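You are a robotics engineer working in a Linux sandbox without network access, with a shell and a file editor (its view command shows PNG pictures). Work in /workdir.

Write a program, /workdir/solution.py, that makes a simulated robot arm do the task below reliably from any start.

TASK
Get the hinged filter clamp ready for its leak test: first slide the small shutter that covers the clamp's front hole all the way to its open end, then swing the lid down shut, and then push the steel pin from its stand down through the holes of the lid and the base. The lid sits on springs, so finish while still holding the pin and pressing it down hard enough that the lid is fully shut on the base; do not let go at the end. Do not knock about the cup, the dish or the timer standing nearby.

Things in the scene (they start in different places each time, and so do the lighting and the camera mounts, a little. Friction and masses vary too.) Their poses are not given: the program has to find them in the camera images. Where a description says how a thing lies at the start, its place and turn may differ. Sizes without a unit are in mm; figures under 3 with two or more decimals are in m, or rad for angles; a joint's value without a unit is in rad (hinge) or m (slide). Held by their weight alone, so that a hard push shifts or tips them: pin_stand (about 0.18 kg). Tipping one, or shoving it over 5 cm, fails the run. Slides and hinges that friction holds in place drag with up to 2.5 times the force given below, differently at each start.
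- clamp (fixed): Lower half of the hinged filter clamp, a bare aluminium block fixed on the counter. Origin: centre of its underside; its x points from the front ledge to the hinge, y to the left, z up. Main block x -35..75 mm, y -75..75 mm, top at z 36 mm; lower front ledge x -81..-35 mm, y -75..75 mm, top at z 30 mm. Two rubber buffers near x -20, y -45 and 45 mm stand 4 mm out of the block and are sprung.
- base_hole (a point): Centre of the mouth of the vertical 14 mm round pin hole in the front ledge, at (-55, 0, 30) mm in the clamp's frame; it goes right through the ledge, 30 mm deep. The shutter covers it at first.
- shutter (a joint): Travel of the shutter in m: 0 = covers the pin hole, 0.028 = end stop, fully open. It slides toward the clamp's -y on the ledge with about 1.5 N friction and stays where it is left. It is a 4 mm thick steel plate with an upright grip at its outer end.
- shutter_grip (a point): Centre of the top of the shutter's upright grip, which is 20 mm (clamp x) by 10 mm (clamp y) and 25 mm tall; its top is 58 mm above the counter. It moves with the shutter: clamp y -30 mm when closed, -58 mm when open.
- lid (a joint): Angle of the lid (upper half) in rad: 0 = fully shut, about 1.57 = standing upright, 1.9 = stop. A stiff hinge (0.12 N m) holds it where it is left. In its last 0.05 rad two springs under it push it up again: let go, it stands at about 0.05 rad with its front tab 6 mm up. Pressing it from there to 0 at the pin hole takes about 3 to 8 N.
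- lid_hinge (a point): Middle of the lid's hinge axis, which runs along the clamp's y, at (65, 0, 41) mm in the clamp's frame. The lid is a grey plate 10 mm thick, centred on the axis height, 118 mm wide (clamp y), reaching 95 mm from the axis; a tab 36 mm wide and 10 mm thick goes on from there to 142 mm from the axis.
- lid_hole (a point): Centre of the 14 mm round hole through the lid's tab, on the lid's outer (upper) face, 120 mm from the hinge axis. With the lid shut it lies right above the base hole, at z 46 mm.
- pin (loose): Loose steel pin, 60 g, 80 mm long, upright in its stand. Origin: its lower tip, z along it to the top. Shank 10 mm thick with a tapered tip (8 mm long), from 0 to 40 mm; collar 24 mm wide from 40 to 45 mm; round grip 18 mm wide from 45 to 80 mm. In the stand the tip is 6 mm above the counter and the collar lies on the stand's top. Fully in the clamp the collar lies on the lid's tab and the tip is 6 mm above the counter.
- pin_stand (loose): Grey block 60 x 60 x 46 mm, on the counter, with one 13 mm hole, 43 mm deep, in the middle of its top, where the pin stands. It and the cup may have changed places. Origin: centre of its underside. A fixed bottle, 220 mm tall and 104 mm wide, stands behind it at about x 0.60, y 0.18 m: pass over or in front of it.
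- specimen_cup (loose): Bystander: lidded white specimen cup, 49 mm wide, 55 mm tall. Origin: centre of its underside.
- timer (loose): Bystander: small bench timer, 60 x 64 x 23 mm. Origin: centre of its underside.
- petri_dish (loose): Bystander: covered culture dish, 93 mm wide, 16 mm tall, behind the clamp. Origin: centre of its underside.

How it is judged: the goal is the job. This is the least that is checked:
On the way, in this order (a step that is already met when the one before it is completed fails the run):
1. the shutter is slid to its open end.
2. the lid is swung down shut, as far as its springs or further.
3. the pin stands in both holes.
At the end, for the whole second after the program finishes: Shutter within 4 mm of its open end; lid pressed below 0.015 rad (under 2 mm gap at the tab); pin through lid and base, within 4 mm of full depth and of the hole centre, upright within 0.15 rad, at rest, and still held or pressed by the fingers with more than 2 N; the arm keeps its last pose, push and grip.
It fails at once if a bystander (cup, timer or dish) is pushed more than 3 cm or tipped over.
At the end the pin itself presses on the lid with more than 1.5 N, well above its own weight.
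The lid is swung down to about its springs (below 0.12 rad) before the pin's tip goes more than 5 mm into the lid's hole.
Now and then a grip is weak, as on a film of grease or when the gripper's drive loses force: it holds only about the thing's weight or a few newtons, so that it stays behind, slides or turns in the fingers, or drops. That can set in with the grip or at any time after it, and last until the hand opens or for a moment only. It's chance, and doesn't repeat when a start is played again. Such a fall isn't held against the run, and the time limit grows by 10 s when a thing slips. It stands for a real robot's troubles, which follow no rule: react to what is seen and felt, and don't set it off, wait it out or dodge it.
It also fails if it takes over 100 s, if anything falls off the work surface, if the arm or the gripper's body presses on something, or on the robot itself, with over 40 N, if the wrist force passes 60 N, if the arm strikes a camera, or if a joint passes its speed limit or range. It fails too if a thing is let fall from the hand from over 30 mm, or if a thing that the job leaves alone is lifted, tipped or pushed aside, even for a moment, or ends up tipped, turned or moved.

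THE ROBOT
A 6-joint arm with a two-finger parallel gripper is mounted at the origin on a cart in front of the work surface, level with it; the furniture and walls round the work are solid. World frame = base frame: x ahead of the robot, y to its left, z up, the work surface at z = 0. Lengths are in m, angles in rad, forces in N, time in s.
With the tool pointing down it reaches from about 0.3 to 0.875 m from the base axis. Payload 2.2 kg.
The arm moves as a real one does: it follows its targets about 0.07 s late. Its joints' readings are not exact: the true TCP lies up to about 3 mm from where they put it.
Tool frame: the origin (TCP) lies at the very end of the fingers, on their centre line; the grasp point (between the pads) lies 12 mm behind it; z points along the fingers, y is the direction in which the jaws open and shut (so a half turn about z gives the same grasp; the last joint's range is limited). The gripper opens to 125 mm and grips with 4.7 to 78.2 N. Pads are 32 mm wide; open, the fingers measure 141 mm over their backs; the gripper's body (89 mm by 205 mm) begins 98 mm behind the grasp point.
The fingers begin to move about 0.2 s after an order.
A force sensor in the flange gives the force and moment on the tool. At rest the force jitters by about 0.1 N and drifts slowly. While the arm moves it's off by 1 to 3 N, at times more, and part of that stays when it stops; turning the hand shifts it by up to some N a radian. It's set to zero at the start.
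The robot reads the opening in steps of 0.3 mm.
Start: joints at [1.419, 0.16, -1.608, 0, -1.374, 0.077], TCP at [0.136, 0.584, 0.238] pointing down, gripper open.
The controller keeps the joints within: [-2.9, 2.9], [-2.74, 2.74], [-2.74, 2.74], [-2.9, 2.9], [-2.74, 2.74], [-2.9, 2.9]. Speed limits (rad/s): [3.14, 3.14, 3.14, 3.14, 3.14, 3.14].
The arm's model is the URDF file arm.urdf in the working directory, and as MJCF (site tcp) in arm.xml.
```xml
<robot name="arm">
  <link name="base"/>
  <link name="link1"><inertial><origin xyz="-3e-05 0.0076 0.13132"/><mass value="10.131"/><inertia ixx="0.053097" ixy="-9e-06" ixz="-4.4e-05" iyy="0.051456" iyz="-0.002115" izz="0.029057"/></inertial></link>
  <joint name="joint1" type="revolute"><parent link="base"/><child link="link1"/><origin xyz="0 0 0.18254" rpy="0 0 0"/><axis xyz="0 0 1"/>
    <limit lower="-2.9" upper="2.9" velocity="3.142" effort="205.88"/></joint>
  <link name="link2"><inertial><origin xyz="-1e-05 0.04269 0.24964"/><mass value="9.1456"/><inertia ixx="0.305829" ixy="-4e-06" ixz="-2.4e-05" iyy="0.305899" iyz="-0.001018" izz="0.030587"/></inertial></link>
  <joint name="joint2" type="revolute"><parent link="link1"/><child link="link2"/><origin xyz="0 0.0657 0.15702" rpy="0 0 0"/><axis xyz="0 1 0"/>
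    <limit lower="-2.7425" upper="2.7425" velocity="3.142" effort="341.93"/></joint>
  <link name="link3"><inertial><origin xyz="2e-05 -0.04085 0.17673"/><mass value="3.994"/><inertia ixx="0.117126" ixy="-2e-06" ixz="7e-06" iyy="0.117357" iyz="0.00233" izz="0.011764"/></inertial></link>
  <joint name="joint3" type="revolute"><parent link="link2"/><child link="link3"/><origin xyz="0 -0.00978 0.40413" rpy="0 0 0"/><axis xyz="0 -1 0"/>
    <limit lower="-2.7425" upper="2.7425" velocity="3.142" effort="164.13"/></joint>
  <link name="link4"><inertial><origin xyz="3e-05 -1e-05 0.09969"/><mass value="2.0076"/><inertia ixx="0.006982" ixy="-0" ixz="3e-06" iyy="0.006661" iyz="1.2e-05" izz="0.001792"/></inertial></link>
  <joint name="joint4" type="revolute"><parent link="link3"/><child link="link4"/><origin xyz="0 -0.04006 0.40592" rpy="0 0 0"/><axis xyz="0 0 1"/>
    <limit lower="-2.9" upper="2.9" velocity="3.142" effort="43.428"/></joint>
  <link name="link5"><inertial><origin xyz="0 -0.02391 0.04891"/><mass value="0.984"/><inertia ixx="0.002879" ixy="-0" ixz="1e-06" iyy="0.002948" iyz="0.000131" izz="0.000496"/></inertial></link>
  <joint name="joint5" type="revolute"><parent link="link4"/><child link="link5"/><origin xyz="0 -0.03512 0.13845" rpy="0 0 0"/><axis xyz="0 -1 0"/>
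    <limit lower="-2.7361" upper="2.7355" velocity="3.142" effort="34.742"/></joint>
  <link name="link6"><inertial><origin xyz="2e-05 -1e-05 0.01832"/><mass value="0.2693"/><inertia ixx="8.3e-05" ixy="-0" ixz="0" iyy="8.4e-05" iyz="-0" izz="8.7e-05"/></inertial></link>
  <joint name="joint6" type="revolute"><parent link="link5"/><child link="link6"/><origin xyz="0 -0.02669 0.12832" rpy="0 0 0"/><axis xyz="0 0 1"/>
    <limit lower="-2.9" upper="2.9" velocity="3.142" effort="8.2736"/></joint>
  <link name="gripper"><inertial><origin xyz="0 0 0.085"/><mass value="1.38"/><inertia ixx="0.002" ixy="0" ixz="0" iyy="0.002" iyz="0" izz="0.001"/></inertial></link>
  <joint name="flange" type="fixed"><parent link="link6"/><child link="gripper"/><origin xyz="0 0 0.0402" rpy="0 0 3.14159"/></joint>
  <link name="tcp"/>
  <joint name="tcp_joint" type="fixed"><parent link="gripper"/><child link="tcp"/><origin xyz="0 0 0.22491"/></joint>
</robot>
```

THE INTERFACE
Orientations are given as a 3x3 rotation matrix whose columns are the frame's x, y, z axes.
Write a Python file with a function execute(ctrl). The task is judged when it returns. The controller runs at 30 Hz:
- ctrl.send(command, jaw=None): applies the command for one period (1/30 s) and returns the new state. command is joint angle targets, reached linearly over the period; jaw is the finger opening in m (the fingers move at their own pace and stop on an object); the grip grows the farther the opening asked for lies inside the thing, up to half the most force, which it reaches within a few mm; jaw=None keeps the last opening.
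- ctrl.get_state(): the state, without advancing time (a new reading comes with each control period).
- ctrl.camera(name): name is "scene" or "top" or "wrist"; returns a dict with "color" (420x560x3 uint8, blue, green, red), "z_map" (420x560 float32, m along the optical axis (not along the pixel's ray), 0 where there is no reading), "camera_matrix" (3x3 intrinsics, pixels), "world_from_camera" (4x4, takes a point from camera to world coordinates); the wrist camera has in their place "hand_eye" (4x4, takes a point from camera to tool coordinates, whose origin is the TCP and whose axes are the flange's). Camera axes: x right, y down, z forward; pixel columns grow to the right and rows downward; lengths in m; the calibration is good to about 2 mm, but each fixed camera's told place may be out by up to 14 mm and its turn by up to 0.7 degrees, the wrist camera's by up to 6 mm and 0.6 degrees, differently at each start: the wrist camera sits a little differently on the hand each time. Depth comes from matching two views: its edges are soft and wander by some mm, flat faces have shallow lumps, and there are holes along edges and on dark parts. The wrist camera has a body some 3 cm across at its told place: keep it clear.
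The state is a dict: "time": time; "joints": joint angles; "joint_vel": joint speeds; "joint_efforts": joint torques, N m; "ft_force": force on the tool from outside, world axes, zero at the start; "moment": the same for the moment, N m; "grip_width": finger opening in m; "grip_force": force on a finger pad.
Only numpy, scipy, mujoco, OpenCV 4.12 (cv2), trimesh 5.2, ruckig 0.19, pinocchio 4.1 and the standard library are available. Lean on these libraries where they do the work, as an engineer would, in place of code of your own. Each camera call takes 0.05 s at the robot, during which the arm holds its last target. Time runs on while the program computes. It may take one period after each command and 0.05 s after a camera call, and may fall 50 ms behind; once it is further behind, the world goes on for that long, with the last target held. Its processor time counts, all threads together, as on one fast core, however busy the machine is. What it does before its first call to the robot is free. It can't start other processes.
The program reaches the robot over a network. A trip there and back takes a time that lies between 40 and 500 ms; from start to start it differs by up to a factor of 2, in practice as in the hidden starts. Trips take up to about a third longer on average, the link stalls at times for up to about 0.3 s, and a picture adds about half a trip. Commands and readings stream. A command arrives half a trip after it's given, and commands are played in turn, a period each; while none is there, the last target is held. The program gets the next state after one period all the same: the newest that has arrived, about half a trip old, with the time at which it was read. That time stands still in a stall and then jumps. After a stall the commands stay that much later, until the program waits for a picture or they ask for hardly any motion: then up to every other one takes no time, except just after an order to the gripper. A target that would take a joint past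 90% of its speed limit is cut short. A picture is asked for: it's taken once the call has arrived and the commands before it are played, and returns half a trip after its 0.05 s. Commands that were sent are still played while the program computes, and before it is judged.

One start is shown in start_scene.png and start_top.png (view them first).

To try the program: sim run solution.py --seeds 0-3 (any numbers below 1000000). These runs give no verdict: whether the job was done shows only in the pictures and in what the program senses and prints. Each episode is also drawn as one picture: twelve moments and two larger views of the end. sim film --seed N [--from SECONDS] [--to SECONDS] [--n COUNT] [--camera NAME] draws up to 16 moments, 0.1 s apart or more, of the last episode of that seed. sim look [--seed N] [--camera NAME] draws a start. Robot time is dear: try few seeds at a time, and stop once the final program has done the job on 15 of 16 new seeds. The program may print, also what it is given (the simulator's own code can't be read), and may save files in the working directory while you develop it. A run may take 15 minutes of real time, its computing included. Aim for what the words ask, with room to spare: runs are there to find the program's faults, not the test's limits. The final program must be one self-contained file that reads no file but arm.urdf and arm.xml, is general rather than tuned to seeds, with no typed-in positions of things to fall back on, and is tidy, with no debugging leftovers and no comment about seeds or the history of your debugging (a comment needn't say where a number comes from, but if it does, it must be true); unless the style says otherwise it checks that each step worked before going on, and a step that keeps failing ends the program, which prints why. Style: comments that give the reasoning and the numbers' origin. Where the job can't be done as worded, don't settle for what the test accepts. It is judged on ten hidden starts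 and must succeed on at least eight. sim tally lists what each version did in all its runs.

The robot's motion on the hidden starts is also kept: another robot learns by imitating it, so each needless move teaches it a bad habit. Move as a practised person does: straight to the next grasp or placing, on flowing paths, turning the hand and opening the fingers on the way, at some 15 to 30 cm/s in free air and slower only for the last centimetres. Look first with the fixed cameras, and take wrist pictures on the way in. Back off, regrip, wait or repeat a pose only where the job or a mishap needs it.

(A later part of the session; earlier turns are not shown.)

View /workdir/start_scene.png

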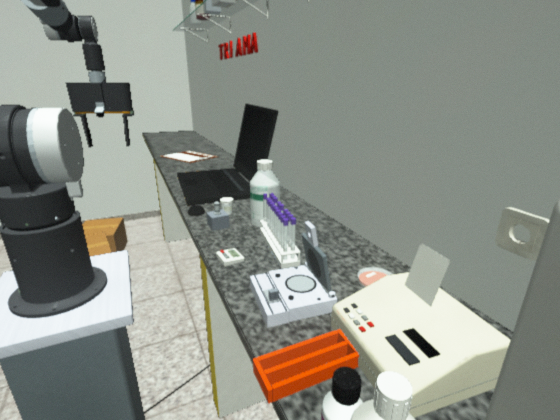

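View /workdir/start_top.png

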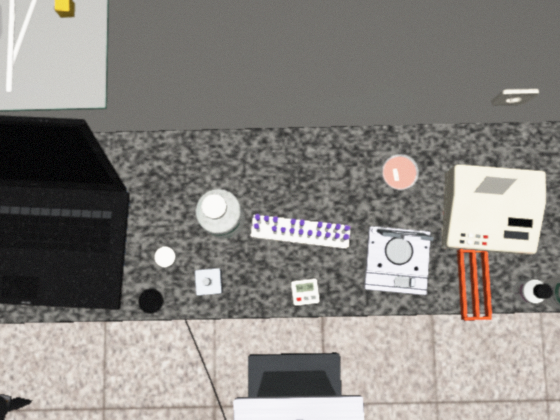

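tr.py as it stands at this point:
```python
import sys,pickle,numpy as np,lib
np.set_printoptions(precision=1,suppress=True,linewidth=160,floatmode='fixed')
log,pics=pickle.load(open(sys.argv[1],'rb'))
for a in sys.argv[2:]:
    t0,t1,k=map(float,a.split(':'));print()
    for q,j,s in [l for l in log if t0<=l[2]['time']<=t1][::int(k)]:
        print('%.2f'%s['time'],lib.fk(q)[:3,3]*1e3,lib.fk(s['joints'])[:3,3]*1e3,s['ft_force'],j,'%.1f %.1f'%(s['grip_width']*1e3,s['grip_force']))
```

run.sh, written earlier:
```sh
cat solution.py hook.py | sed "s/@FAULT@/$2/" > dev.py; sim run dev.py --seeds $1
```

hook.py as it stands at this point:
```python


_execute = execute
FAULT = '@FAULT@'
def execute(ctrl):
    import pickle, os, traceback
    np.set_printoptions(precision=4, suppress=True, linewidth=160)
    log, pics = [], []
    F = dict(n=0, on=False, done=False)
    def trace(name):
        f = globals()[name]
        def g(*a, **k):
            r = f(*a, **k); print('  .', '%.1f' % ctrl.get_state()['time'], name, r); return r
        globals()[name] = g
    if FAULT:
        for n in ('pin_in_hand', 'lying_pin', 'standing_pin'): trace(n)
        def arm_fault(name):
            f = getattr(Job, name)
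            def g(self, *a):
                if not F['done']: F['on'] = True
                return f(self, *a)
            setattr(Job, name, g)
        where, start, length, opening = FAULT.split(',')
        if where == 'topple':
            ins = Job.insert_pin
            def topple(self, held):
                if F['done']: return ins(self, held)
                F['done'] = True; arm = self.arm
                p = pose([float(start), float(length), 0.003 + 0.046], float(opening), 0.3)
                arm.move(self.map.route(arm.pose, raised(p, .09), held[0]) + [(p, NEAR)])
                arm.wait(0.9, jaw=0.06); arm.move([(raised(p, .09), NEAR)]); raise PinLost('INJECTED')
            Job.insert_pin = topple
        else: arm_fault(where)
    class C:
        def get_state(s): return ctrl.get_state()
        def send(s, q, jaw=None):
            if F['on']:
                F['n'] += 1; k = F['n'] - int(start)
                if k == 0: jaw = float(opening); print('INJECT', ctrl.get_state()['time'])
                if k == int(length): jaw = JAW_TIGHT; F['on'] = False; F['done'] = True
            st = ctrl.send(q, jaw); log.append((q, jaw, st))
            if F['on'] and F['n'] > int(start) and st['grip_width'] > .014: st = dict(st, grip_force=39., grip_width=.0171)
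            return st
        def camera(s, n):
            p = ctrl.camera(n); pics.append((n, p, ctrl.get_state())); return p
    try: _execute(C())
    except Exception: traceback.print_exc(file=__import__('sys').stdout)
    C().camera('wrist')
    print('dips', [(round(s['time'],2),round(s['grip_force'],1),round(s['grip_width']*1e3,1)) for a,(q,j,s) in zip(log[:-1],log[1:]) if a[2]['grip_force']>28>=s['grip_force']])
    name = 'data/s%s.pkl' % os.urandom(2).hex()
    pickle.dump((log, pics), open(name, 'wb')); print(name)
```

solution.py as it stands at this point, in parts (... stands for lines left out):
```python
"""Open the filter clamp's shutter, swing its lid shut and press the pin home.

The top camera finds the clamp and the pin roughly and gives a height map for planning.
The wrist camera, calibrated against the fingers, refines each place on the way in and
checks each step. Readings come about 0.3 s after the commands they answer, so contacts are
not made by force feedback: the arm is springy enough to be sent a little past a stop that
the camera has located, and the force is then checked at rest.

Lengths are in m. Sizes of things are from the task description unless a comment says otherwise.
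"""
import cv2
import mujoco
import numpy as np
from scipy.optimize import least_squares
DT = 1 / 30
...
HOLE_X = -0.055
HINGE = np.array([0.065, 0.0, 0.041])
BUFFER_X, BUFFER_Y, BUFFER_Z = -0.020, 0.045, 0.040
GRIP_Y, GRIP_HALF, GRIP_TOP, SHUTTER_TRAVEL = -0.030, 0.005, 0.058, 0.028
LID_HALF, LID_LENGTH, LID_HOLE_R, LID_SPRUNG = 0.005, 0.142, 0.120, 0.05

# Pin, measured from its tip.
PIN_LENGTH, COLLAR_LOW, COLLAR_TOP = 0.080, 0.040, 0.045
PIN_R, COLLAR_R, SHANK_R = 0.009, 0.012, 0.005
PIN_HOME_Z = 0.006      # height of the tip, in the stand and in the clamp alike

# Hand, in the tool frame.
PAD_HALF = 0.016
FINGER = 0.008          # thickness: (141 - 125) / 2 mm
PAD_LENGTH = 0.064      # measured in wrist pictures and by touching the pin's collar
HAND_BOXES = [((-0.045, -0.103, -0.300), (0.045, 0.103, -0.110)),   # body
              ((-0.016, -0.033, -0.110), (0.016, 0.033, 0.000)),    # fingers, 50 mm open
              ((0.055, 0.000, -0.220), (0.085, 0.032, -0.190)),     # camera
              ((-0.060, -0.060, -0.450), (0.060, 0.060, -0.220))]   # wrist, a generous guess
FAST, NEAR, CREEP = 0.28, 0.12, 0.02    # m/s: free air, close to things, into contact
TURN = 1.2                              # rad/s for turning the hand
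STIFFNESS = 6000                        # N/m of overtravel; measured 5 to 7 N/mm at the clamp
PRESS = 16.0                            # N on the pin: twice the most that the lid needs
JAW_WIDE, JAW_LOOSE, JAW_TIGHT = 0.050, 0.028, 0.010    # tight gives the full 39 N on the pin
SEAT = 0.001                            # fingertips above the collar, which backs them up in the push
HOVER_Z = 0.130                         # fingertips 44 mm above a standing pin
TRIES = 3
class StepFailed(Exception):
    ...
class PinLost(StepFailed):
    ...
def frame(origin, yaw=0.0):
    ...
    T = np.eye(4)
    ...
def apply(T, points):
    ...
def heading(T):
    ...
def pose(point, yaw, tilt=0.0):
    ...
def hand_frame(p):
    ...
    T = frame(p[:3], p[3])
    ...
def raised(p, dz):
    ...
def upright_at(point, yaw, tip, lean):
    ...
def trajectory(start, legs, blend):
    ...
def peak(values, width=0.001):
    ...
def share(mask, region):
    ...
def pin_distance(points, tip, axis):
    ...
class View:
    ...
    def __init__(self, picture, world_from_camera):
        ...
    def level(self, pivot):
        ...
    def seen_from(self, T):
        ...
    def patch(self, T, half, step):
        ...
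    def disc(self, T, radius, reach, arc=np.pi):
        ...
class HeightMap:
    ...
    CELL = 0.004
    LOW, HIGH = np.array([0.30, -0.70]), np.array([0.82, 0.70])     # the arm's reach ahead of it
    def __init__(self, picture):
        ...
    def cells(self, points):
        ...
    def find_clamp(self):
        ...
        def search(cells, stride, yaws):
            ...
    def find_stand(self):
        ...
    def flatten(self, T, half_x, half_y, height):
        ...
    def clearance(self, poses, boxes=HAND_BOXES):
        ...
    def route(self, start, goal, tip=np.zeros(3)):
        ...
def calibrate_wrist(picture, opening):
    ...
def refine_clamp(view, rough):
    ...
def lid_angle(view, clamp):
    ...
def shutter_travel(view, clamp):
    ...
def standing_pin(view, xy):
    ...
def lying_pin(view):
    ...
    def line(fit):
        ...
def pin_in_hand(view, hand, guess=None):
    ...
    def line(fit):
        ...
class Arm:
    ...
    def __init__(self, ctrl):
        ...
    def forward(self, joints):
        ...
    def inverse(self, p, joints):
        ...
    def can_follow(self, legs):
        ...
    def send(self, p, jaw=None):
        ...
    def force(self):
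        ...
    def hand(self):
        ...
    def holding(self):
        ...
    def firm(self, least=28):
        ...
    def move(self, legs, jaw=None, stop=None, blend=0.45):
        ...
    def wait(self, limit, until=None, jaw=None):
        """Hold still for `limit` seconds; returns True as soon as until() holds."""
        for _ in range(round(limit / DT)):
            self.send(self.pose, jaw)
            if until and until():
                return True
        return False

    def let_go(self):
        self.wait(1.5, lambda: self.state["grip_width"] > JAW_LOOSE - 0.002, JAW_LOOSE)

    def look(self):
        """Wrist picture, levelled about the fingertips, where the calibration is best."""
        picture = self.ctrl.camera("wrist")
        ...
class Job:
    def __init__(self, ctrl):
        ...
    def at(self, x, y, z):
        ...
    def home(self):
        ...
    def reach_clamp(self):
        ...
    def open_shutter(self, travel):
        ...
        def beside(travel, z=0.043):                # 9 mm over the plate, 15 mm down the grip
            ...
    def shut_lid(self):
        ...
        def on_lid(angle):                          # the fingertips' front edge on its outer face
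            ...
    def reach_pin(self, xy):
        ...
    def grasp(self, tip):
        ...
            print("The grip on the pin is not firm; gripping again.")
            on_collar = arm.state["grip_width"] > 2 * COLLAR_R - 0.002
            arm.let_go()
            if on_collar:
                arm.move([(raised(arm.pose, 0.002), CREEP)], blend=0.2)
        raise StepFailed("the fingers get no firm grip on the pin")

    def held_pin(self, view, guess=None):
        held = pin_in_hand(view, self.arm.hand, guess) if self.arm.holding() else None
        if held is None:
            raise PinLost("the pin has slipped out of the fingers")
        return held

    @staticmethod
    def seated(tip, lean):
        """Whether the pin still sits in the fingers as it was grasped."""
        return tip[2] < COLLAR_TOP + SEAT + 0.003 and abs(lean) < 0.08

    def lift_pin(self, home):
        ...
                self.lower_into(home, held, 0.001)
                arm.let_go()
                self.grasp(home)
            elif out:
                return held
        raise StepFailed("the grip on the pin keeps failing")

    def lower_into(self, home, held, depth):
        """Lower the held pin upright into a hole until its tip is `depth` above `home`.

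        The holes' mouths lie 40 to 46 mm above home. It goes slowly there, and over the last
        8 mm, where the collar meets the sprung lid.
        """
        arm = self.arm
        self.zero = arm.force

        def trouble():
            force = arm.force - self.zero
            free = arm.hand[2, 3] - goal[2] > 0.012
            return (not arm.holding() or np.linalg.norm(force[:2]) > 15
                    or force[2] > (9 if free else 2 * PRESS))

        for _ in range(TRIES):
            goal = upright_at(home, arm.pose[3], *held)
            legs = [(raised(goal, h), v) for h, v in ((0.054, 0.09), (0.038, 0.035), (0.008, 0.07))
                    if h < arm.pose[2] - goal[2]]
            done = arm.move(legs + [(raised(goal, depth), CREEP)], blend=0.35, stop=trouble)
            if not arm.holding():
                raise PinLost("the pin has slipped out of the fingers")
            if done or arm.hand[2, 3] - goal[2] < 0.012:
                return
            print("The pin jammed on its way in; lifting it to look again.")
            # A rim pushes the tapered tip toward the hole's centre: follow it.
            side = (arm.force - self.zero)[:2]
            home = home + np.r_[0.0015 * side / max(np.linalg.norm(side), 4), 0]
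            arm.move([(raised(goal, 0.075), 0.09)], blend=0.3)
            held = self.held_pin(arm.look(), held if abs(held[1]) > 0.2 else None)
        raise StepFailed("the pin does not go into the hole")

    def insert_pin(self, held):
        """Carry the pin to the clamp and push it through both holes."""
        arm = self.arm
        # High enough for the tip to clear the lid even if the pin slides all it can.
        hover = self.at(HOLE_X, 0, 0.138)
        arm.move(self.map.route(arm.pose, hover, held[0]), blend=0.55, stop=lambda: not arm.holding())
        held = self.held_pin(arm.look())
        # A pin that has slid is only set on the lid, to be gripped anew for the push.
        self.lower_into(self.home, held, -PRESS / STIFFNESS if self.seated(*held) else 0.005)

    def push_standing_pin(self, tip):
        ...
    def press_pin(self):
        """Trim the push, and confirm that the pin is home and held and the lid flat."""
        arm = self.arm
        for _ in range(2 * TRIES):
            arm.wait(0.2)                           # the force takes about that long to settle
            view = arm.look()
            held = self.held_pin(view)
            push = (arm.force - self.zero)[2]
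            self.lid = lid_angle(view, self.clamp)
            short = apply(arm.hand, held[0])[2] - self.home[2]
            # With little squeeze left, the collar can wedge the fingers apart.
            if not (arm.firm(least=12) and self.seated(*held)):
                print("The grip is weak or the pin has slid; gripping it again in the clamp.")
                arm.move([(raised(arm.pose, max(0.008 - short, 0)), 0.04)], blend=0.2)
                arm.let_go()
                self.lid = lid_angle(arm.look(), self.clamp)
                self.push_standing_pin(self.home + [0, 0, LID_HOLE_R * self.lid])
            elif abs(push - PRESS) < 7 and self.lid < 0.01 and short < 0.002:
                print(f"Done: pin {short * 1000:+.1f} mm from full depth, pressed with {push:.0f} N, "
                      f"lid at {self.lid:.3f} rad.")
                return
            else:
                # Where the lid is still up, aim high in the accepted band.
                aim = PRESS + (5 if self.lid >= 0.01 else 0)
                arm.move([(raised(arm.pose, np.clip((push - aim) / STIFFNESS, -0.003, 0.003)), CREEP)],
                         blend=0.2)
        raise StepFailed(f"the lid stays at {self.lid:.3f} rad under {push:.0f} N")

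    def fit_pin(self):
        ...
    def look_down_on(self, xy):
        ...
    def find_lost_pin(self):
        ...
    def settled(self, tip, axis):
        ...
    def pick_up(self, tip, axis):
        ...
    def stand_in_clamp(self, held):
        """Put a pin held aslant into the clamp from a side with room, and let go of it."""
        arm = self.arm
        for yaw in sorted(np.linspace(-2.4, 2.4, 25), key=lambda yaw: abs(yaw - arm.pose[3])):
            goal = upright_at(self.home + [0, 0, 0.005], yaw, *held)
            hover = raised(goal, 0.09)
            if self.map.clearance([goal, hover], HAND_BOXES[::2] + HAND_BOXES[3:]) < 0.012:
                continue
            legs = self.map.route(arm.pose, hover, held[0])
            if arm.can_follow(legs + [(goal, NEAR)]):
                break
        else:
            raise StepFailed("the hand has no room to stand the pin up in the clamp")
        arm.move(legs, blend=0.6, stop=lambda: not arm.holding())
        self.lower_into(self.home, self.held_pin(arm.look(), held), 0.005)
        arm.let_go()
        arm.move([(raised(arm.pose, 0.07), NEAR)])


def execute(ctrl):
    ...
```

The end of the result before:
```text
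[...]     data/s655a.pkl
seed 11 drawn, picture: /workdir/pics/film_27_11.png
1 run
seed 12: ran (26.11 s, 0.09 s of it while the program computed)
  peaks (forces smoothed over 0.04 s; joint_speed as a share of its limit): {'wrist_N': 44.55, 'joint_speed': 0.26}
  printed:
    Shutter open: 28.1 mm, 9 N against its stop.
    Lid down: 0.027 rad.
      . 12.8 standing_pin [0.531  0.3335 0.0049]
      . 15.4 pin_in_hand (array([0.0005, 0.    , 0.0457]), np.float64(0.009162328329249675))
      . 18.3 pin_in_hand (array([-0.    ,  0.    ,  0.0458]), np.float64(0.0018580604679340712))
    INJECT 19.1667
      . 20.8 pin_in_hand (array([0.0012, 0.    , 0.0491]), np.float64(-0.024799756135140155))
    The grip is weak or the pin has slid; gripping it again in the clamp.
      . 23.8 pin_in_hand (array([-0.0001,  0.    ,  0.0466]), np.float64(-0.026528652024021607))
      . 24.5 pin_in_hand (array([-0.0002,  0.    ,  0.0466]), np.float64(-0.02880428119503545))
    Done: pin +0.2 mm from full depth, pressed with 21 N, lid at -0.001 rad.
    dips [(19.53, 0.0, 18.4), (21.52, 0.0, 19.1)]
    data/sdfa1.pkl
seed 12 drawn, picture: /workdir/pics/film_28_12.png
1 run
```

```bash
cd /workdir; python tr.py data/sdfa1.pkl 19.1:21.4:2 | cut -c1-110
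```

```text

19.10 [ 414.3 -224.7   93.3] [ 414.1 -224.5   99.7] [-0.4  1.5 -0.2] None 17.1 39.1
19.17 [ 414.3 -224.7   90.7] [ 414.6 -224.7   97.9] [ 0.2  2.3 -0.6] None 17.1 39.1
19.23 [ 414.3 -224.7   87.6] [ 414.8 -224.8   95.8] [ 0.0  1.8 -0.0] None 17.1 39.1
19.30 [ 414.3 -224.7   83.7] [ 414.7 -224.8   93.5] [0.1 1.5 0.3] None 17.1 39.1
19.37 [ 414.3 -224.7   79.2] [ 414.6 -224.8   90.9] [ 0.5  2.0 -0.1] None 17.1 39.1
19.43 [ 414.3 -224.7   74.6] [ 414.7 -225.0   87.9] [0.1 1.3 0.6] None 17.1 39.1
19.50 [ 414.3 -224.7   69.9] [ 414.8 -225.0   83.9] [ 0.1  1.2 -0.1] None 17.1 39.1
19.57 [ 414.3 -224.7   65.3] [ 414.6 -224.8   79.3] [-0.1  1.2  0.5] None 19.8 0.0
19.63 [ 414.3 -224.7   61.4] [ 414.5 -224.7   74.4] [0.1 1.2 0.6] None 20.8 0.0
19.70 [ 414.3 -224.7   58.5] [ 414.3 -224.7   69.6] [0.2 1.3 0.0] None 20.8 0.0
19.77 [ 414.3 -224.7   56.6] [ 414.2 -224.6   64.9] [ 0.6  0.6 -0.0] None 21.1 0.0
19.83 [ 414.3 -224.7   55.2] [ 414.0 -224.5   60.8] [ 0.8  1.4 -0.3] None 21.1 0.0
19.90 [ 414.3 -224.7   53.9] [ 413.7 -224.5   58.0] [-1.0  2.1  4.4] None 17.1 39.1
19.97 [ 414.3 -224.7   52.5] [ 414.1 -224.8   57.1] [-2.1  2.8  7.4] None 17.1 39.1
20.03 [ 414.3 -224.7   51.2] [ 414.0 -224.8   56.0] [-2.7  3.5  8.2] None 17.1 39.1
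20.10 [ 414.3 -224.7   49.9] [ 414.0 -224.8   55.0] [-2.9  3.4 10.0] None 17.1 39.1
20.17 [ 414.3 -224.7   48.9] [ 414.0 -224.9   54.4] [-4.5  4.6 16.7] None 17.1 39.1
20.23 [ 414.3 -224.7   48.2] [ 414.0 -224.9   54.3] [-6.1  6.3 25.9] None 17.1 39.1
20.30 [ 414.3 -224.7   48.0] [ 414.0 -225.0   54.2] [-8.1  7.6 33.6] None 17.1 39.1
20.37 [ 414.3 -224.7   48.0] [ 414.0 -225.0   54.1] [-9.1  9.1 39.4] None 17.1 39.1
20.43 [ 414.3 -224.7   48.0] [ 414.0 -225.1   54.1] [-10.0   9.4  42.3] None 17.1 39.1
20.50 [ 414.3 -224.7   48.0] [ 414.0 -225.1   54.1] [-9.9  9.6 43.1] None 17.1 39.1
20.82 [ 414.3 -224.7   48.1] [ 414.0 -225.1   54.1] [-10.1   9.6  43.2] None 17.1 39.1
20.89 [ 414.3 -224.7   49.0] [ 414.0 -225.1   54.1] [-10.0   9.5  43.0] None 17.1 39.1
20.96 [ 414.3 -224.7   51.3] [ 414.0 -225.1   54.1] [-10.1   9.8  43.2] None 17.1 39.1
21.02 [ 414.3 -224.7   53.9] [ 414.0 -225.1   54.1] [-10.4   9.8  43.1] None 17.1 39.1
21.09 [ 414.3 -224.7   55.5] [ 414.1 -225.1   54.1] [-9.5  9.6 39.8] None 17.1 39.1
21.16 [ 414.3 -224.7   55.9] [ 414.0 -225.0   54.3] [-5.9  6.3 24.2] None 17.1 39.1
21.23 [ 414.3 -224.7   55.9] [ 414.1 -225.0   54.6] [-2.3  3.1  8.3] 0.028 17.1 39.1
21.29 [ 414.3 -224.7   55.9] [ 414.1 -224.9   55.1] [-1.4  2.6  4.4] 0.028 17.1 39.1
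21.36 [ 414.3 -224.7   55.9] [ 414.1 -224.9   55.5] [-1.1  3.0  5.7] 0.028 17.1 39.1
```

```bash
cd /workdir; python - <<'E'
s=open('solution.py').read()
a=s.index('    def lower_into');b=s.index('    def insert_pin')
s=s[:a]+'''    def lower_into(self, home, held, rest, push=False):
        """Lower the held pin upright into a hole until its tip is `rest` above `home`.

        With `push`, a pin that is still seated in the fingers is pressed on home instead.
        The holes' mouths lie 40 to 46 mm above home. It goes slowest there, and over the last
        8 mm, where the collar meets the sprung lid.
        """
        arm = self.arm
        self.zero = arm.force

        def blocked():
            force = arm.force - self.zero
            free = arm.hand[2, 3] - goal[2] > 0.009
            return np.linalg.norm(force[:2]) > 15 or force[2] > (8 if free else PRESS + 10)

        def slipping():                             # a pin that slides would meet the lid early
            return not arm.holding() or arm.state["grip_force"] < squeeze - 8

        for _ in range(TRIES + 1):
            goal, squeeze = upright_at(home, arm.pose[3], *held), arm.state["grip_force"]
            end = -PRESS / STIFFNESS if push and self.seated(*held) else rest
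            legs = [(raised(goal, h), v) for h, v in ((0.054, 0.09), (0.038, 0.035), (0.008, 0.045))
                    if h < arm.pose[2] - goal[2]]
            if arm.move(legs + [(raised(goal, end), CREEP)], blend=0.35,
                        stop=lambda: blocked() or slipping()):
                return
            stuck, side = blocked(), (arm.force - self.zero)[:2]
            if stuck:
                arm.recoil()
            held = self.held_pin(arm.look(), held)
            if not stuck:
                print("The grip weakened on the way in; going on from where the pin is now.")
            elif apply(arm.hand, held[0])[2] - home[2] < 0.01:
                return
            else:
                print("The pin jammed on its way in; lifting it to try again.")
                # A rim pushes the tapered tip toward the hole's centre: follow it.
                home = home + np.r_[0.0015 * side / max(np.linalg.norm(side), 4), 0]
                arm.move([(raised(goal, 0.07), 0.09)], blend=0.3)
                held = self.held_pin(arm.look(), held)
        raise StepFailed("the pin does not go into the hole")

'''+s[b:]
s=s.replace('''        # A pin that has slid is only set on the lid, to be gripped anew for the push.
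        self.lower_into(self.home, held, -PRESS / STIFFNESS if self.seated(*held) else 0.005)''','''        # A pin that has slid is only set on the lid, to be gripped anew for the push.
        self.lower_into(self.home, held, ON_LID, push=True)''')
s=s.replace("self.held_pin(arm.look(), held), 0.005)","self.held_pin(arm.look(), held), ON_LID)").replace("self.home + [0, 0, 0.005]","self.home + [0, 0, ON_LID]")
s=s.replace('''and in the clamp alike
''','''and in the clamp alike
ON_LID = 0.005          # above that, its collar just rests on the lid, which stands 6 mm up
''')
s=s.replace('''    def held_pin(self, view, guess=None):
        held =''','''    def held_pin(self, view, before=None):
        """The held pin's (tip, lean); `before` is how it was last known to sit."""
        guess = before if before and abs(before[1]) > 0.2 else None
        held =''')
s=s.replace('''    def let_go(self):''','''    def recoil(self):
        """After a bump, take back at once the travel that was ordered but not made."""
        self.move([(pose(self.hand[:3, 3], *self.pose[3:]), FAST)], blend=0.1)

    def let_go(self):''')
open('solution.py','w').write(s)
h=open('hook.py').read()
h=h.replace("            if F['on'] and F['n'] > int(start) and","            if where == 'lift_pin' and F['on'] and F['n'] > int(start) and").replace("    if FAULT:\n","    where = ''\n    if FAULT:\n")
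open('hook.py','w').write(h)
E
sh run.sh 12 lower_into,18,5,0.019; sh run.sh 13 lower_into,52,12,0.0195
```

```text
seed 12: ran (19.94 s, 0.14 s of it while the program computed)
  peaks (forces smoothed over 0.04 s; joint_speed as a share of its limit): {'wrist_N': 9.21, 'joint_speed': 0.26}
  printed:
    Shutter open: 28.1 mm, 9 N against its stop.
    Lid down: 0.027 rad.
      . 12.9 standing_pin [0.531  0.3336 0.005 ]
      . 15.5 pin_in_hand (array([0.0008, 0.    , 0.0458]), np.float64(0.014914806018884359))
      . 18.3 pin_in_hand (array([-0.0003,  0.    ,  0.0457]), np.float64(-0.0017379164834797555))
    Traceback (most recent call last):
      File "/workdir/dev.py", line 990, in execute
        try: _execute(C())
             ~~~~~~~~^^^^^
      File "/workdir/dev.py", line 941, in execute
        job.fit_pin()
        ~~~~~~~~~~~^^
      File "/workdir/dev.py", line 835, in fit_pin
        self.insert_pin(self.lift_pin(tip))
        ~~~~~~~~~~~~~~~^^^^^^^^^^^^^^^^^^^^
      File "/workdir/dev.py", line 790, in insert_pin
        self.lower_into(self.home, held, ON_LID, push=True)
        ~~~~~~~~~~~~~~~^^^^^^^^^^^^^^^^^^^^^^^^^^^^^^^^^^^^
    TypeError: execute.<locals>.arm_fault.<locals>.g() got an unexpected keyword argument 'push'
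    dips []
    data/sf2ad.pkl
seed 12 drawn, picture: /workdir/pics/film_29_12.png
1 run
seed 13: ran (19.98 s, 0.23 s of it while the program computed)
  peaks (forces smoothed over 0.04 s; joint_speed as a share of its limit): {'wrist_N': 8.79, 'joint_speed': 0.26}
  printed:
    Shutter open: 28.7 mm, 10 N against its stop.
    Lid down: 0.027 rad.
      . 13.0 standing_pin [0.5052 0.33   0.0048]
      . 15.6 pin_in_hand (array([0.0006, 0.    , 0.0458]), np.float64(0.012825727587521537))
      . 18.4 pin_in_hand (array([0.0002, 0.    , 0.0458]), np.float64(0.004558966892665201))
    Traceback (most recent call last):
      File "/workdir/dev.py", line 990, in execute
        try: _execute(C())
             ~~~~~~~~^^^^^
      File "/workdir/dev.py", line 941, in execute
        job.fit_pin()
        ~~~~~~~~~~~^^
      File "/workdir/dev.py", line 835, in fit_pin
        self.insert_pin(self.lift_pin(tip))
        ~~~~~~~~~~~~~~~^^^^^^^^^^^^^^^^^^^^
      File "/workdir/dev.py", line 790, in insert_pin
        self.lower_into(self.home, held, ON_LID, push=True)
        ~~~~~~~~~~~~~~~^^^^^^^^^^^^^^^^^^^^^^^^^^^^^^^^^^^^
    TypeError: execute.<locals>.arm_fault.<locals>.g() got an unexpected keyword argument 'push'
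    dips []
    data/s79cf.pkl
seed 13 drawn, picture: /workdir/pics/film_30_13.png
1 run
```

```bash
cd /workdir; sed -i 's/def g(self, \*a):/def g(self, *a, **k):/; s/return f(self, \*a)$/return f(self, *a, **k)/' hook.py; sh run.sh 12 lower_into,18,5,0.019; sh run.sh 13 lower_into,58,12,0.0195
```

```text
seed 12: ran (24.6 s, 0.09 s of it while the program computed)
  peaks (forces smoothed over 0.04 s; joint_speed as a share of its limit): {'wrist_N': 20.13, 'joint_speed': 0.26}
  printed:
    Shutter open: 28.1 mm, 9 N against its stop.
    Lid down: 0.027 rad.
      . 12.8 standing_pin [0.531  0.3335 0.0049]
      . 15.4 pin_in_hand (array([0.0005, 0.    , 0.0457]), np.float64(0.009162328329249675))
      . 18.3 pin_in_hand (array([-0.    ,  0.    ,  0.0458]), np.float64(0.0018580604679340712))
    INJECT 18.8333
    Mishap: the pin has slipped out of the fingers.
      . 20.6 standing_pin None
      . 20.6 standing_pin [ 0.4178 -0.2256  0.0092]
      . 23.0 pin_in_hand (array([-0.0031,  0.    ,  0.0459]), np.float64(-0.019384004415430707))
    Done: pin +0.1 mm from full depth, pressed with 19 N, lid at 0.000 rad.
    dips [(19.2, 1.4, 18.1)]
    data/s7645.pkl
seed 12 drawn, picture: /workdir/pics/film_31_12.png
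1 run
seed 13: ran (23.52 s, 0.25 s of it while the program computed)
  peaks (forces smoothed over 0.04 s; joint_speed as a share of its limit): {'wrist_N': 20.72, 'joint_speed': 0.26}
  printed:
    Shutter open: 28.7 mm, 9 N against its stop.
    Lid down: 0.028 rad.
      . 13.1 standing_pin [0.5052 0.3301 0.0048]
      . 15.6 pin_in_hand (array([0.0008, 0.    , 0.0458]), np.float64(0.014720207999257906))
      . 18.4 pin_in_hand (array([0.0001, 0.    , 0.0458]), np.float64(0.004974949159395021))
    INJECT 20.3167
      . 20.9 pin_in_hand (array([-0.0004,  0.    ,  0.0449]), np.float64(0.0006678869176509673))
    The grip weakened on the way in; going on from where the pin is now.
      . 21.9 pin_in_hand (array([-0.0022,  0.    ,  0.0449]), np.float64(-0.001235366623142131))
    Done: pin +0.3 mm from full depth, pressed with 19 N, lid at 0.004 rad.
    dips [(20.65, 10.0, 17.4)]
    data/s7bd3.pkl
seed 13 drawn, picture: /workdir/pics/film_32_13.png
1 run
```

```bash
cd /workdir; python - <<'E'
s=open('solution.py').read()
s=s.replace("return tip[2] < COLLAR_TOP + SEAT + 0.003 and","return abs(tip[2] - COLLAR_TOP - SEAT) < 0.003 and")
s=s.replace("elif abs(push - PRESS) < 7 and self.lid","elif PRESS - 4 < push < PRESS + 8 and self.lid")
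s=s.replace("""checks each step. Readings come about 0.3 s after the commands they answer, so contacts are
not made by force feedback: the arm is springy enough to be sent a little past a stop that
the camera has located, and the force is then checked at rest.""","""checks each step. Readings trail the commands by about a quarter of a second, so contacts are
not steered by force: the arm is springy enough to be sent a little past a stop that the
camera has located, and the force is then checked at rest.""")
open('solution.py','w').write(s)
E
sim run solution.py --seeds 100-107
```

```text
seed 100: ran (21.86 s, 0.05 s of it while the program computed)
  peaks (forces smoothed over 0.04 s; joint_speed as a share of its limit): {'wrist_N': 17.25, 'joint_speed': 0.25}
  printed:
    Shutter open: 28.3 mm, 9 N against its stop.
    Lid down: 0.026 rad.
    Done: pin +0.0 mm from full depth, pressed with 18 N, lid at -0.000 rad.
seed 101: ran (21.87 s)
  peaks (forces smoothed over 0.04 s; joint_speed as a share of its limit): {'wrist_N': 14.42, 'joint_speed': 0.25}
  printed:
    Shutter open: 27.7 mm, 9 N against its stop.
    Lid down: 0.026 rad.
    Done: pin -0.8 mm from full depth, pressed with 15 N, lid at -0.008 rad.
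seed 102: ran (22.88 s, 0.23 s of it while the program computed)
  peaks (forces smoothed over 0.04 s; joint_speed as a share of its limit): {'wrist_N': 13.02, 'joint_speed': 0.25}
  printed:
    Shutter open: 27.8 mm, 8 N against its stop.
    Lid down: 0.028 rad.
    Done: pin -0.1 mm from full depth, pressed with 14 N, lid at -0.001 rad.
seed 103: ran (20.23 s)
  peaks (forces smoothed over 0.04 s; joint_speed as a share of its limit): {'wrist_N': 17.16, 'joint_speed': 0.24}
  printed:
    Shutter open: 28.3 mm, 7 N against its stop.
    Lid down: 0.026 rad.
    Done: pin -0.3 mm from full depth, pressed with 18 N, lid at -0.002 rad.
seed 104: ran (20.62 s, 0.05 s of it while the program computed)
  peaks (forces smoothed over 0.04 s; joint_speed as a share of its limit): {'wrist_N': 16.01, 'joint_speed': 0.25}
  printed:
    Shutter open: 27.6 mm, 10 N against its stop.
    Lid down: 0.027 rad.
    Done: pin -0.2 mm from full depth, pressed with 17 N, lid at -0.002 rad.
seed 105: ran (22.61 s, 0.26 s of it while the program computed)
  peaks (forces smoothed over 0.04 s; joint_speed as a share of its limit): {'wrist_N': 13.96, 'joint_speed': 0.32}
  printed:
    Shutter open: 29.0 mm, 8 N against its stop.
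    Lid down: 0.029 rad.
    Done: pin -0.4 mm from full depth, pressed with 15 N, lid at -0.004 rad.
seed 106: ran (21.87 s, 0.05 s of it while the program computed)
  peaks (forces smoothed over 0.04 s; joint_speed as a share of its limit): {'wrist_N': 13.93, 'joint_speed': 0.25}
  printed:
    Shutter open: 28.1 mm, 8 N against its stop.
    Lid down: 0.027 rad.
    Done: pin -0.4 mm from full depth, pressed with 15 N, lid at -0.005 rad.
seed 107: ran (22.05 s, 0.12 s of it while the program computed)
  peaks (forces smoothed over 0.04 s; joint_speed as a share of its limit): {'wrist_N': 11.85, 'joint_speed': 0.24}
  printed:
    Shutter open: 28.1 mm, 7 N against its stop.
    Lid down: 0.029 rad.
    Done: pin -0.7 mm from full depth, pressed with 14 N, lid at -0.006 rad.
seed 100 drawn, picture: /workdir/pics/film_40_100.png
seed 101 drawn, picture: /workdir/pics/film_40_101.png
seed 102 drawn, picture: /workdir/pics/film_40_102.png
seed 103 drawn, picture: /workdir/pics/film_40_103.png
seed 104 drawn, picture: /workdir/pics/film_40_104.png
seed 105 drawn, picture: /workdir/pics/film_40_105.png
seed 106 drawn, picture: /workdir/pics/film_40_106.png
seed 107 drawn, picture: /workdir/pics/film_40_107.png
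8 run
```

```bash
cd /workdir; sim run solution.py --seeds 108-115 | grep -v drawn; python - <<'E'
import cv2,glob,numpy as np
for name,r in(('a.png',range(100,108)),('b.png',range(108,116))):
    ims=[]
    for k in r:
        im=cv2.imread(sorted(glob.glob(f'pics/film_*_{k}.png'))[-1]);ims.append(cv2.putText(np.hstack([im[775:1075,100:440],im[775:1075,680:1140]]),str(k),(5,25),0,.8,(0,255,255),2))
    cv2.imwrite(name,np.vstack([np.hstack(ims[i:i+2]) for i in range(0,8,2)]))
E
```

View /workdir/a.png

View /workdir/b.png

```text
seed 108: ran (23.24 s, 0.33 s of it while the program computed)
  peaks (forces smoothed over 0.04 s; joint_speed as a share of its limit): {'wrist_N': 15.57, 'joint_speed': 0.25}
  printed:
    Shutter open: 28.3 mm, 9 N against its stop.
    Lid down: 0.027 rad.
    Done: pin -0.5 mm from full depth, pressed with 17 N, lid at -0.005 rad.
seed 109: ran (19.97 s, 0.1 s of it while the program computed)
  peaks (forces smoothed over 0.04 s; joint_speed as a share of its limit): {'wrist_N': 16.42, 'joint_speed': 0.25}
  printed:
    Shutter open: 28.6 mm, 8 N against its stop.
    Lid down: 0.026 rad.
    Done: pin +0.2 mm from full depth, pressed with 17 N, lid at 0.002 rad.
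seed 110: ran (22.49 s, 0.1 s of it while the program computed)
  peaks (forces smoothed over 0.04 s; joint_speed as a share of its limit): {'wrist_N': 11.98, 'joint_speed': 0.25}
  printed:
    Shutter open: 27.8 mm, 7 N against its stop.
    Lid down: 0.028 rad.
    Done: pin -0.7 mm from full depth, pressed with 12 N, lid at -0.007 rad.
seed 111: ran (21.47 s, 0.05 s of it while the program computed)
  peaks (forces smoothed over 0.04 s; joint_speed as a share of its limit): {'wrist_N': 19.83, 'joint_speed': 0.25}
  printed:
    Shutter open: 27.8 mm, 9 N against its stop.
    Lid down: 0.028 rad.
    Done: pin +0.2 mm from full depth, pressed with 21 N, lid at 0.003 rad.
seed 112: ran (19.67 s)
  peaks (forces smoothed over 0.04 s; joint_speed as a share of its limit): {'wrist_N': 15.85, 'joint_speed': 0.26}
  printed:
    Shutter open: 28.3 mm, 9 N against its stop.
    Lid down: 0.028 rad.
    Done: pin -0.4 mm from full depth, pressed with 16 N, lid at -0.005 rad.
seed 113: ran (21.86 s)
  peaks (forces smoothed over 0.04 s; joint_speed as a share of its limit): {'wrist_N': 13.93, 'joint_speed': 0.24}
  printed:
    Shutter open: 28.0 mm, 10 N against its stop.
    Lid down: 0.025 rad.
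    Done: pin -0.8 mm from full depth, pressed with 15 N, lid at -0.008 rad.
seed 114: ran (19.74 s, 0.05 s of it while the program computed)
  peaks (forces smoothed over 0.04 s; joint_speed as a share of its limit): {'wrist_N': 13.76, 'joint_speed': 0.25}
  printed:
    Shutter open: 27.7 mm, 8 N against its stop.
    Lid down: 0.025 rad.
    Done: pin -0.6 mm from full depth, pressed with 15 N, lid at -0.007 rad.
seed 115: ran (21.85 s, 0.05 s of it while the program computed)
  peaks (forces smoothed over 0.04 s; joint_speed as a share of its limit): {'wrist_N': 19.18, 'joint_speed': 0.24}
  printed:
    Shutter open: 28.4 mm, 7 N against its stop.
    Lid down: 0.028 rad.
    Done: pin +0.3 mm from full depth, pressed with 20 N, lid at 0.004 rad.
8 run
```

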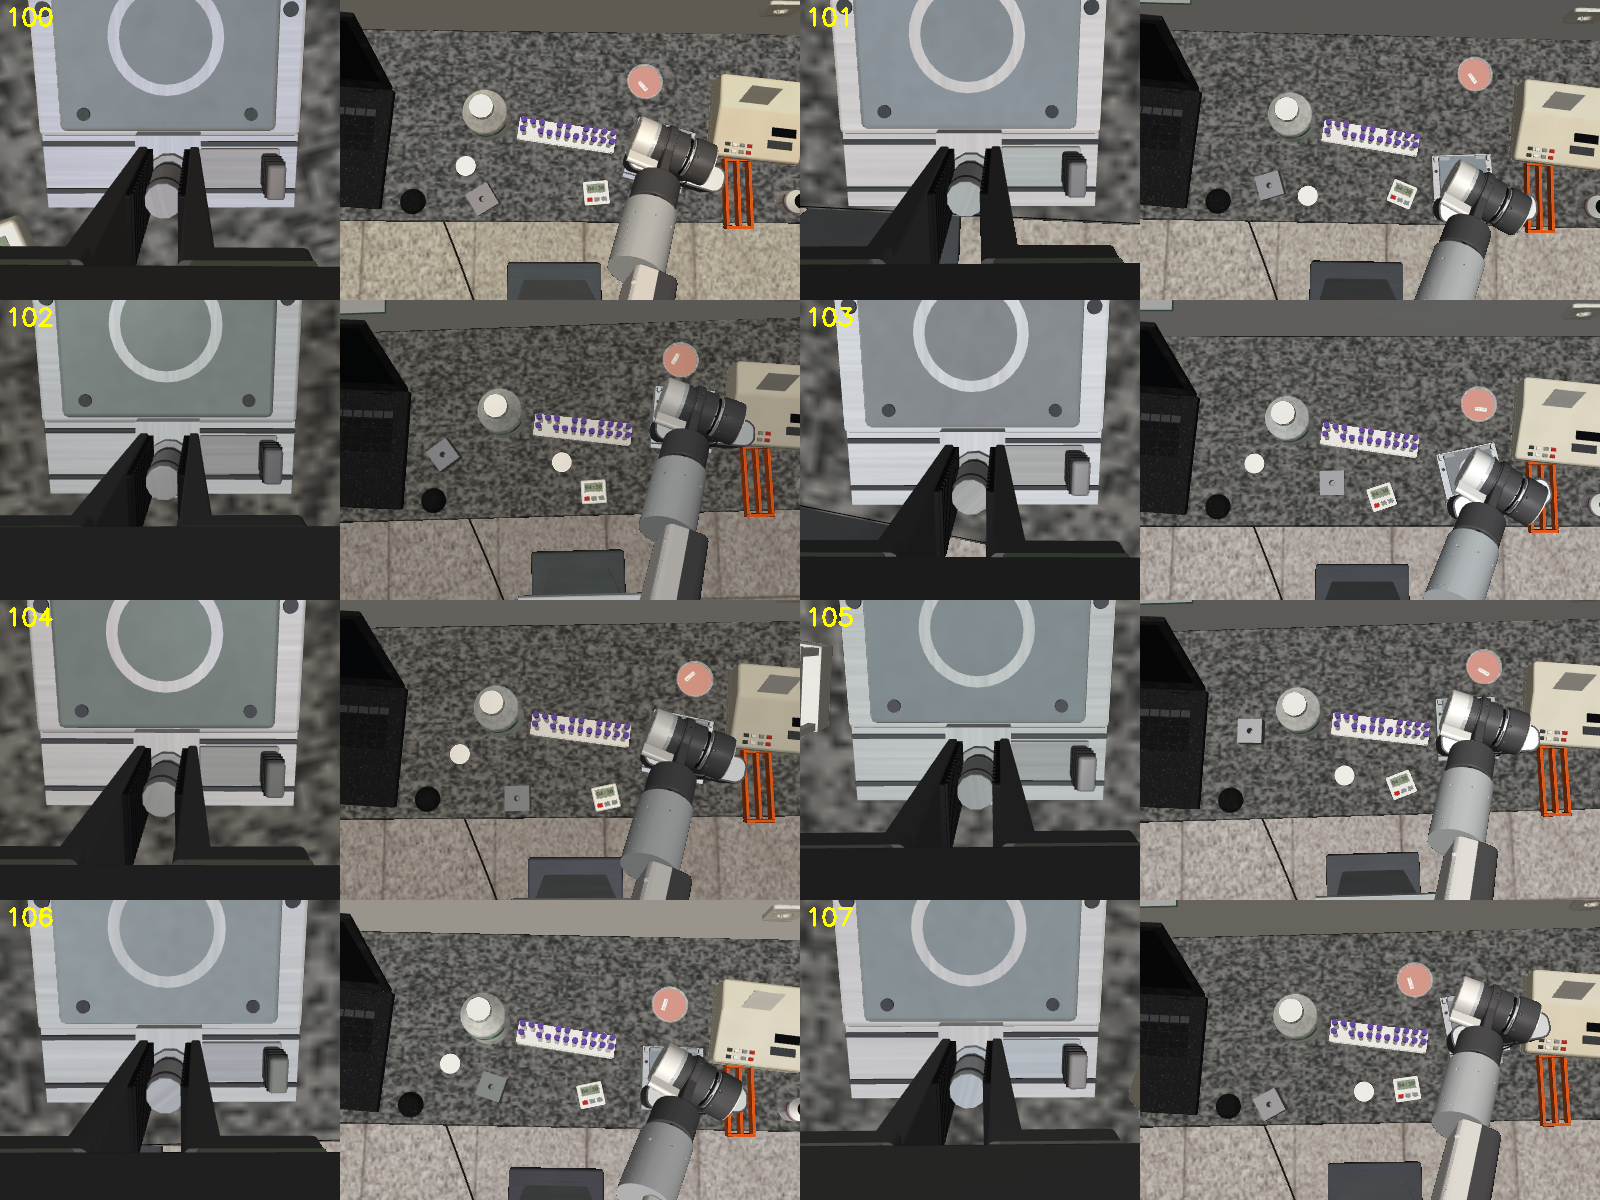

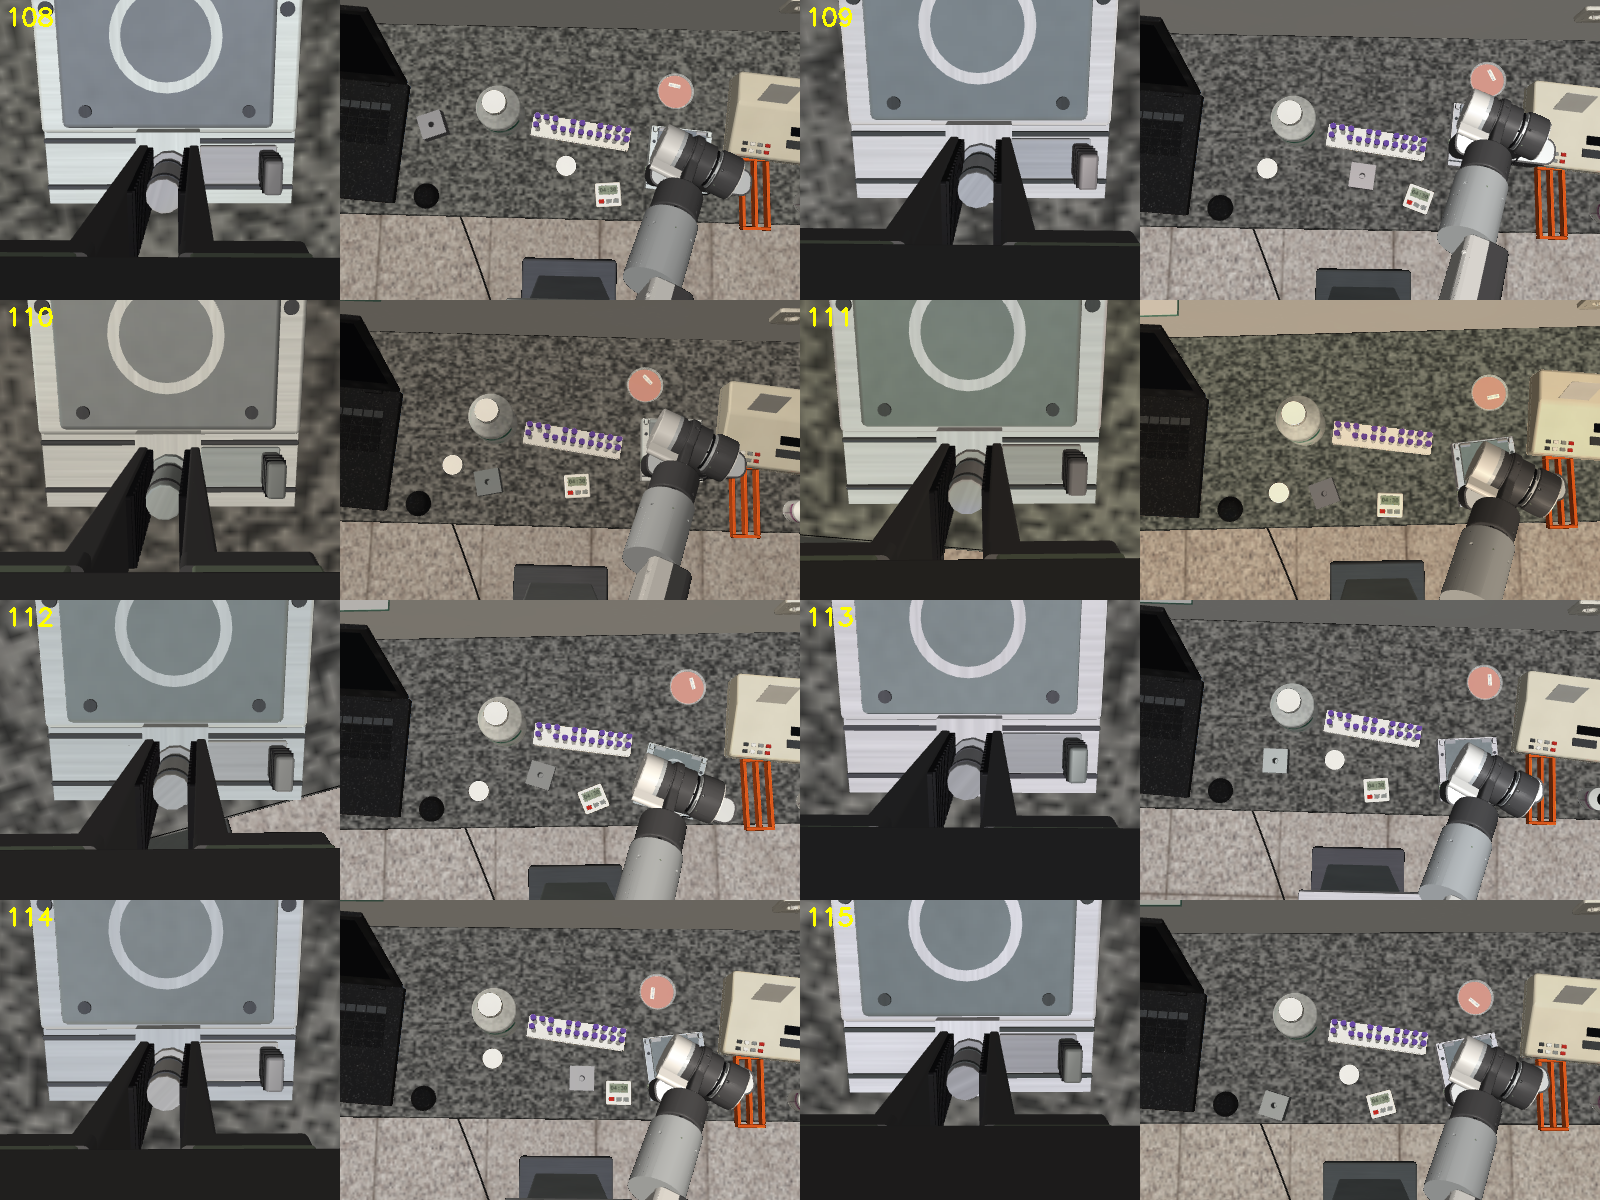

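```bash
cd /workdir; sim tally; grep -nE "DBG|seed|pickle|open\(|^import|^from" solution.py; wc -l solution.py; rm -rf cap.py ex.py dev.py hook.py lib.py run.sh show.py t.py t2.py tr.py v.py v2.py w.py a.png b.png c.png data __pycache__; ls
```

```text
versions 1-5: 21 runs
version 6, dev.py: 1 runs, on seeds 4; peak wrist force 8 N, highest fall 14 mm, largest shift of a thing to be left alone 0 mm
version 7, dev.py: 1 runs, on seeds 3; peak wrist force 14 N, highest fall 0 mm, largest shift of a thing to be left alone 0 mm
version 8, dev.py: 1 runs, on seeds 4; peak wrist force 8 N, highest fall 24 mm, largest shift of a thing to be left alone 1 mm
version 9, dev.py: 1 runs, on seeds 4; peak wrist force 14 N, highest fall 20 mm, largest shift of a thing to be left alone 1 mm
version 10, dev.py: 1 runs, on seeds 10; peak wrist force 15 N, highest fall 0 mm, largest shift of a thing to be left alone 2 mm
version 11, dev.py: 1 runs, on seeds 11; peak wrist force 15 N, highest fall 1 mm, largest shift of a thing to be left alone 2 mm
version 12, dev.py: 1 runs, on seeds 12; peak wrist force 44 N, highest fall 11 mm, largest shift of a thing to be left alone 1 mm
version 13, dev.py: 1 runs, on seeds 12; peak wrist force 9 N, highest fall 0 mm, largest shift of a thing to be left alone 1 mm
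version 14, dev.py: 1 runs, on seeds 13; peak wrist force 9 N, highest fall 0 mm, largest shift of a thing to be left alone 1 mm
version 15, dev.py: 1 runs, on seeds 12; peak wrist force 20 N, highest fall 20 mm, largest shift of a thing to be left alone 1 mm
version 16, dev.py: 1 runs, on seeds 13; peak wrist force 21 N, highest fall 0 mm, largest shift of a thing to be left alone 1 mm
version 17, solution.py as it stands: 16 runs, on seeds 100-115; peak wrist force 20 N, highest fall 0 mm, largest shift of a thing to be left alone 2 mm
11:import cv2
12:import mujoco
13:import numpy as np
14:from scipy.optimize import least_squares
943 solution.py
arm.urdf
arm.xml
pics
solution.py
start_scene.png
start_top.png
```

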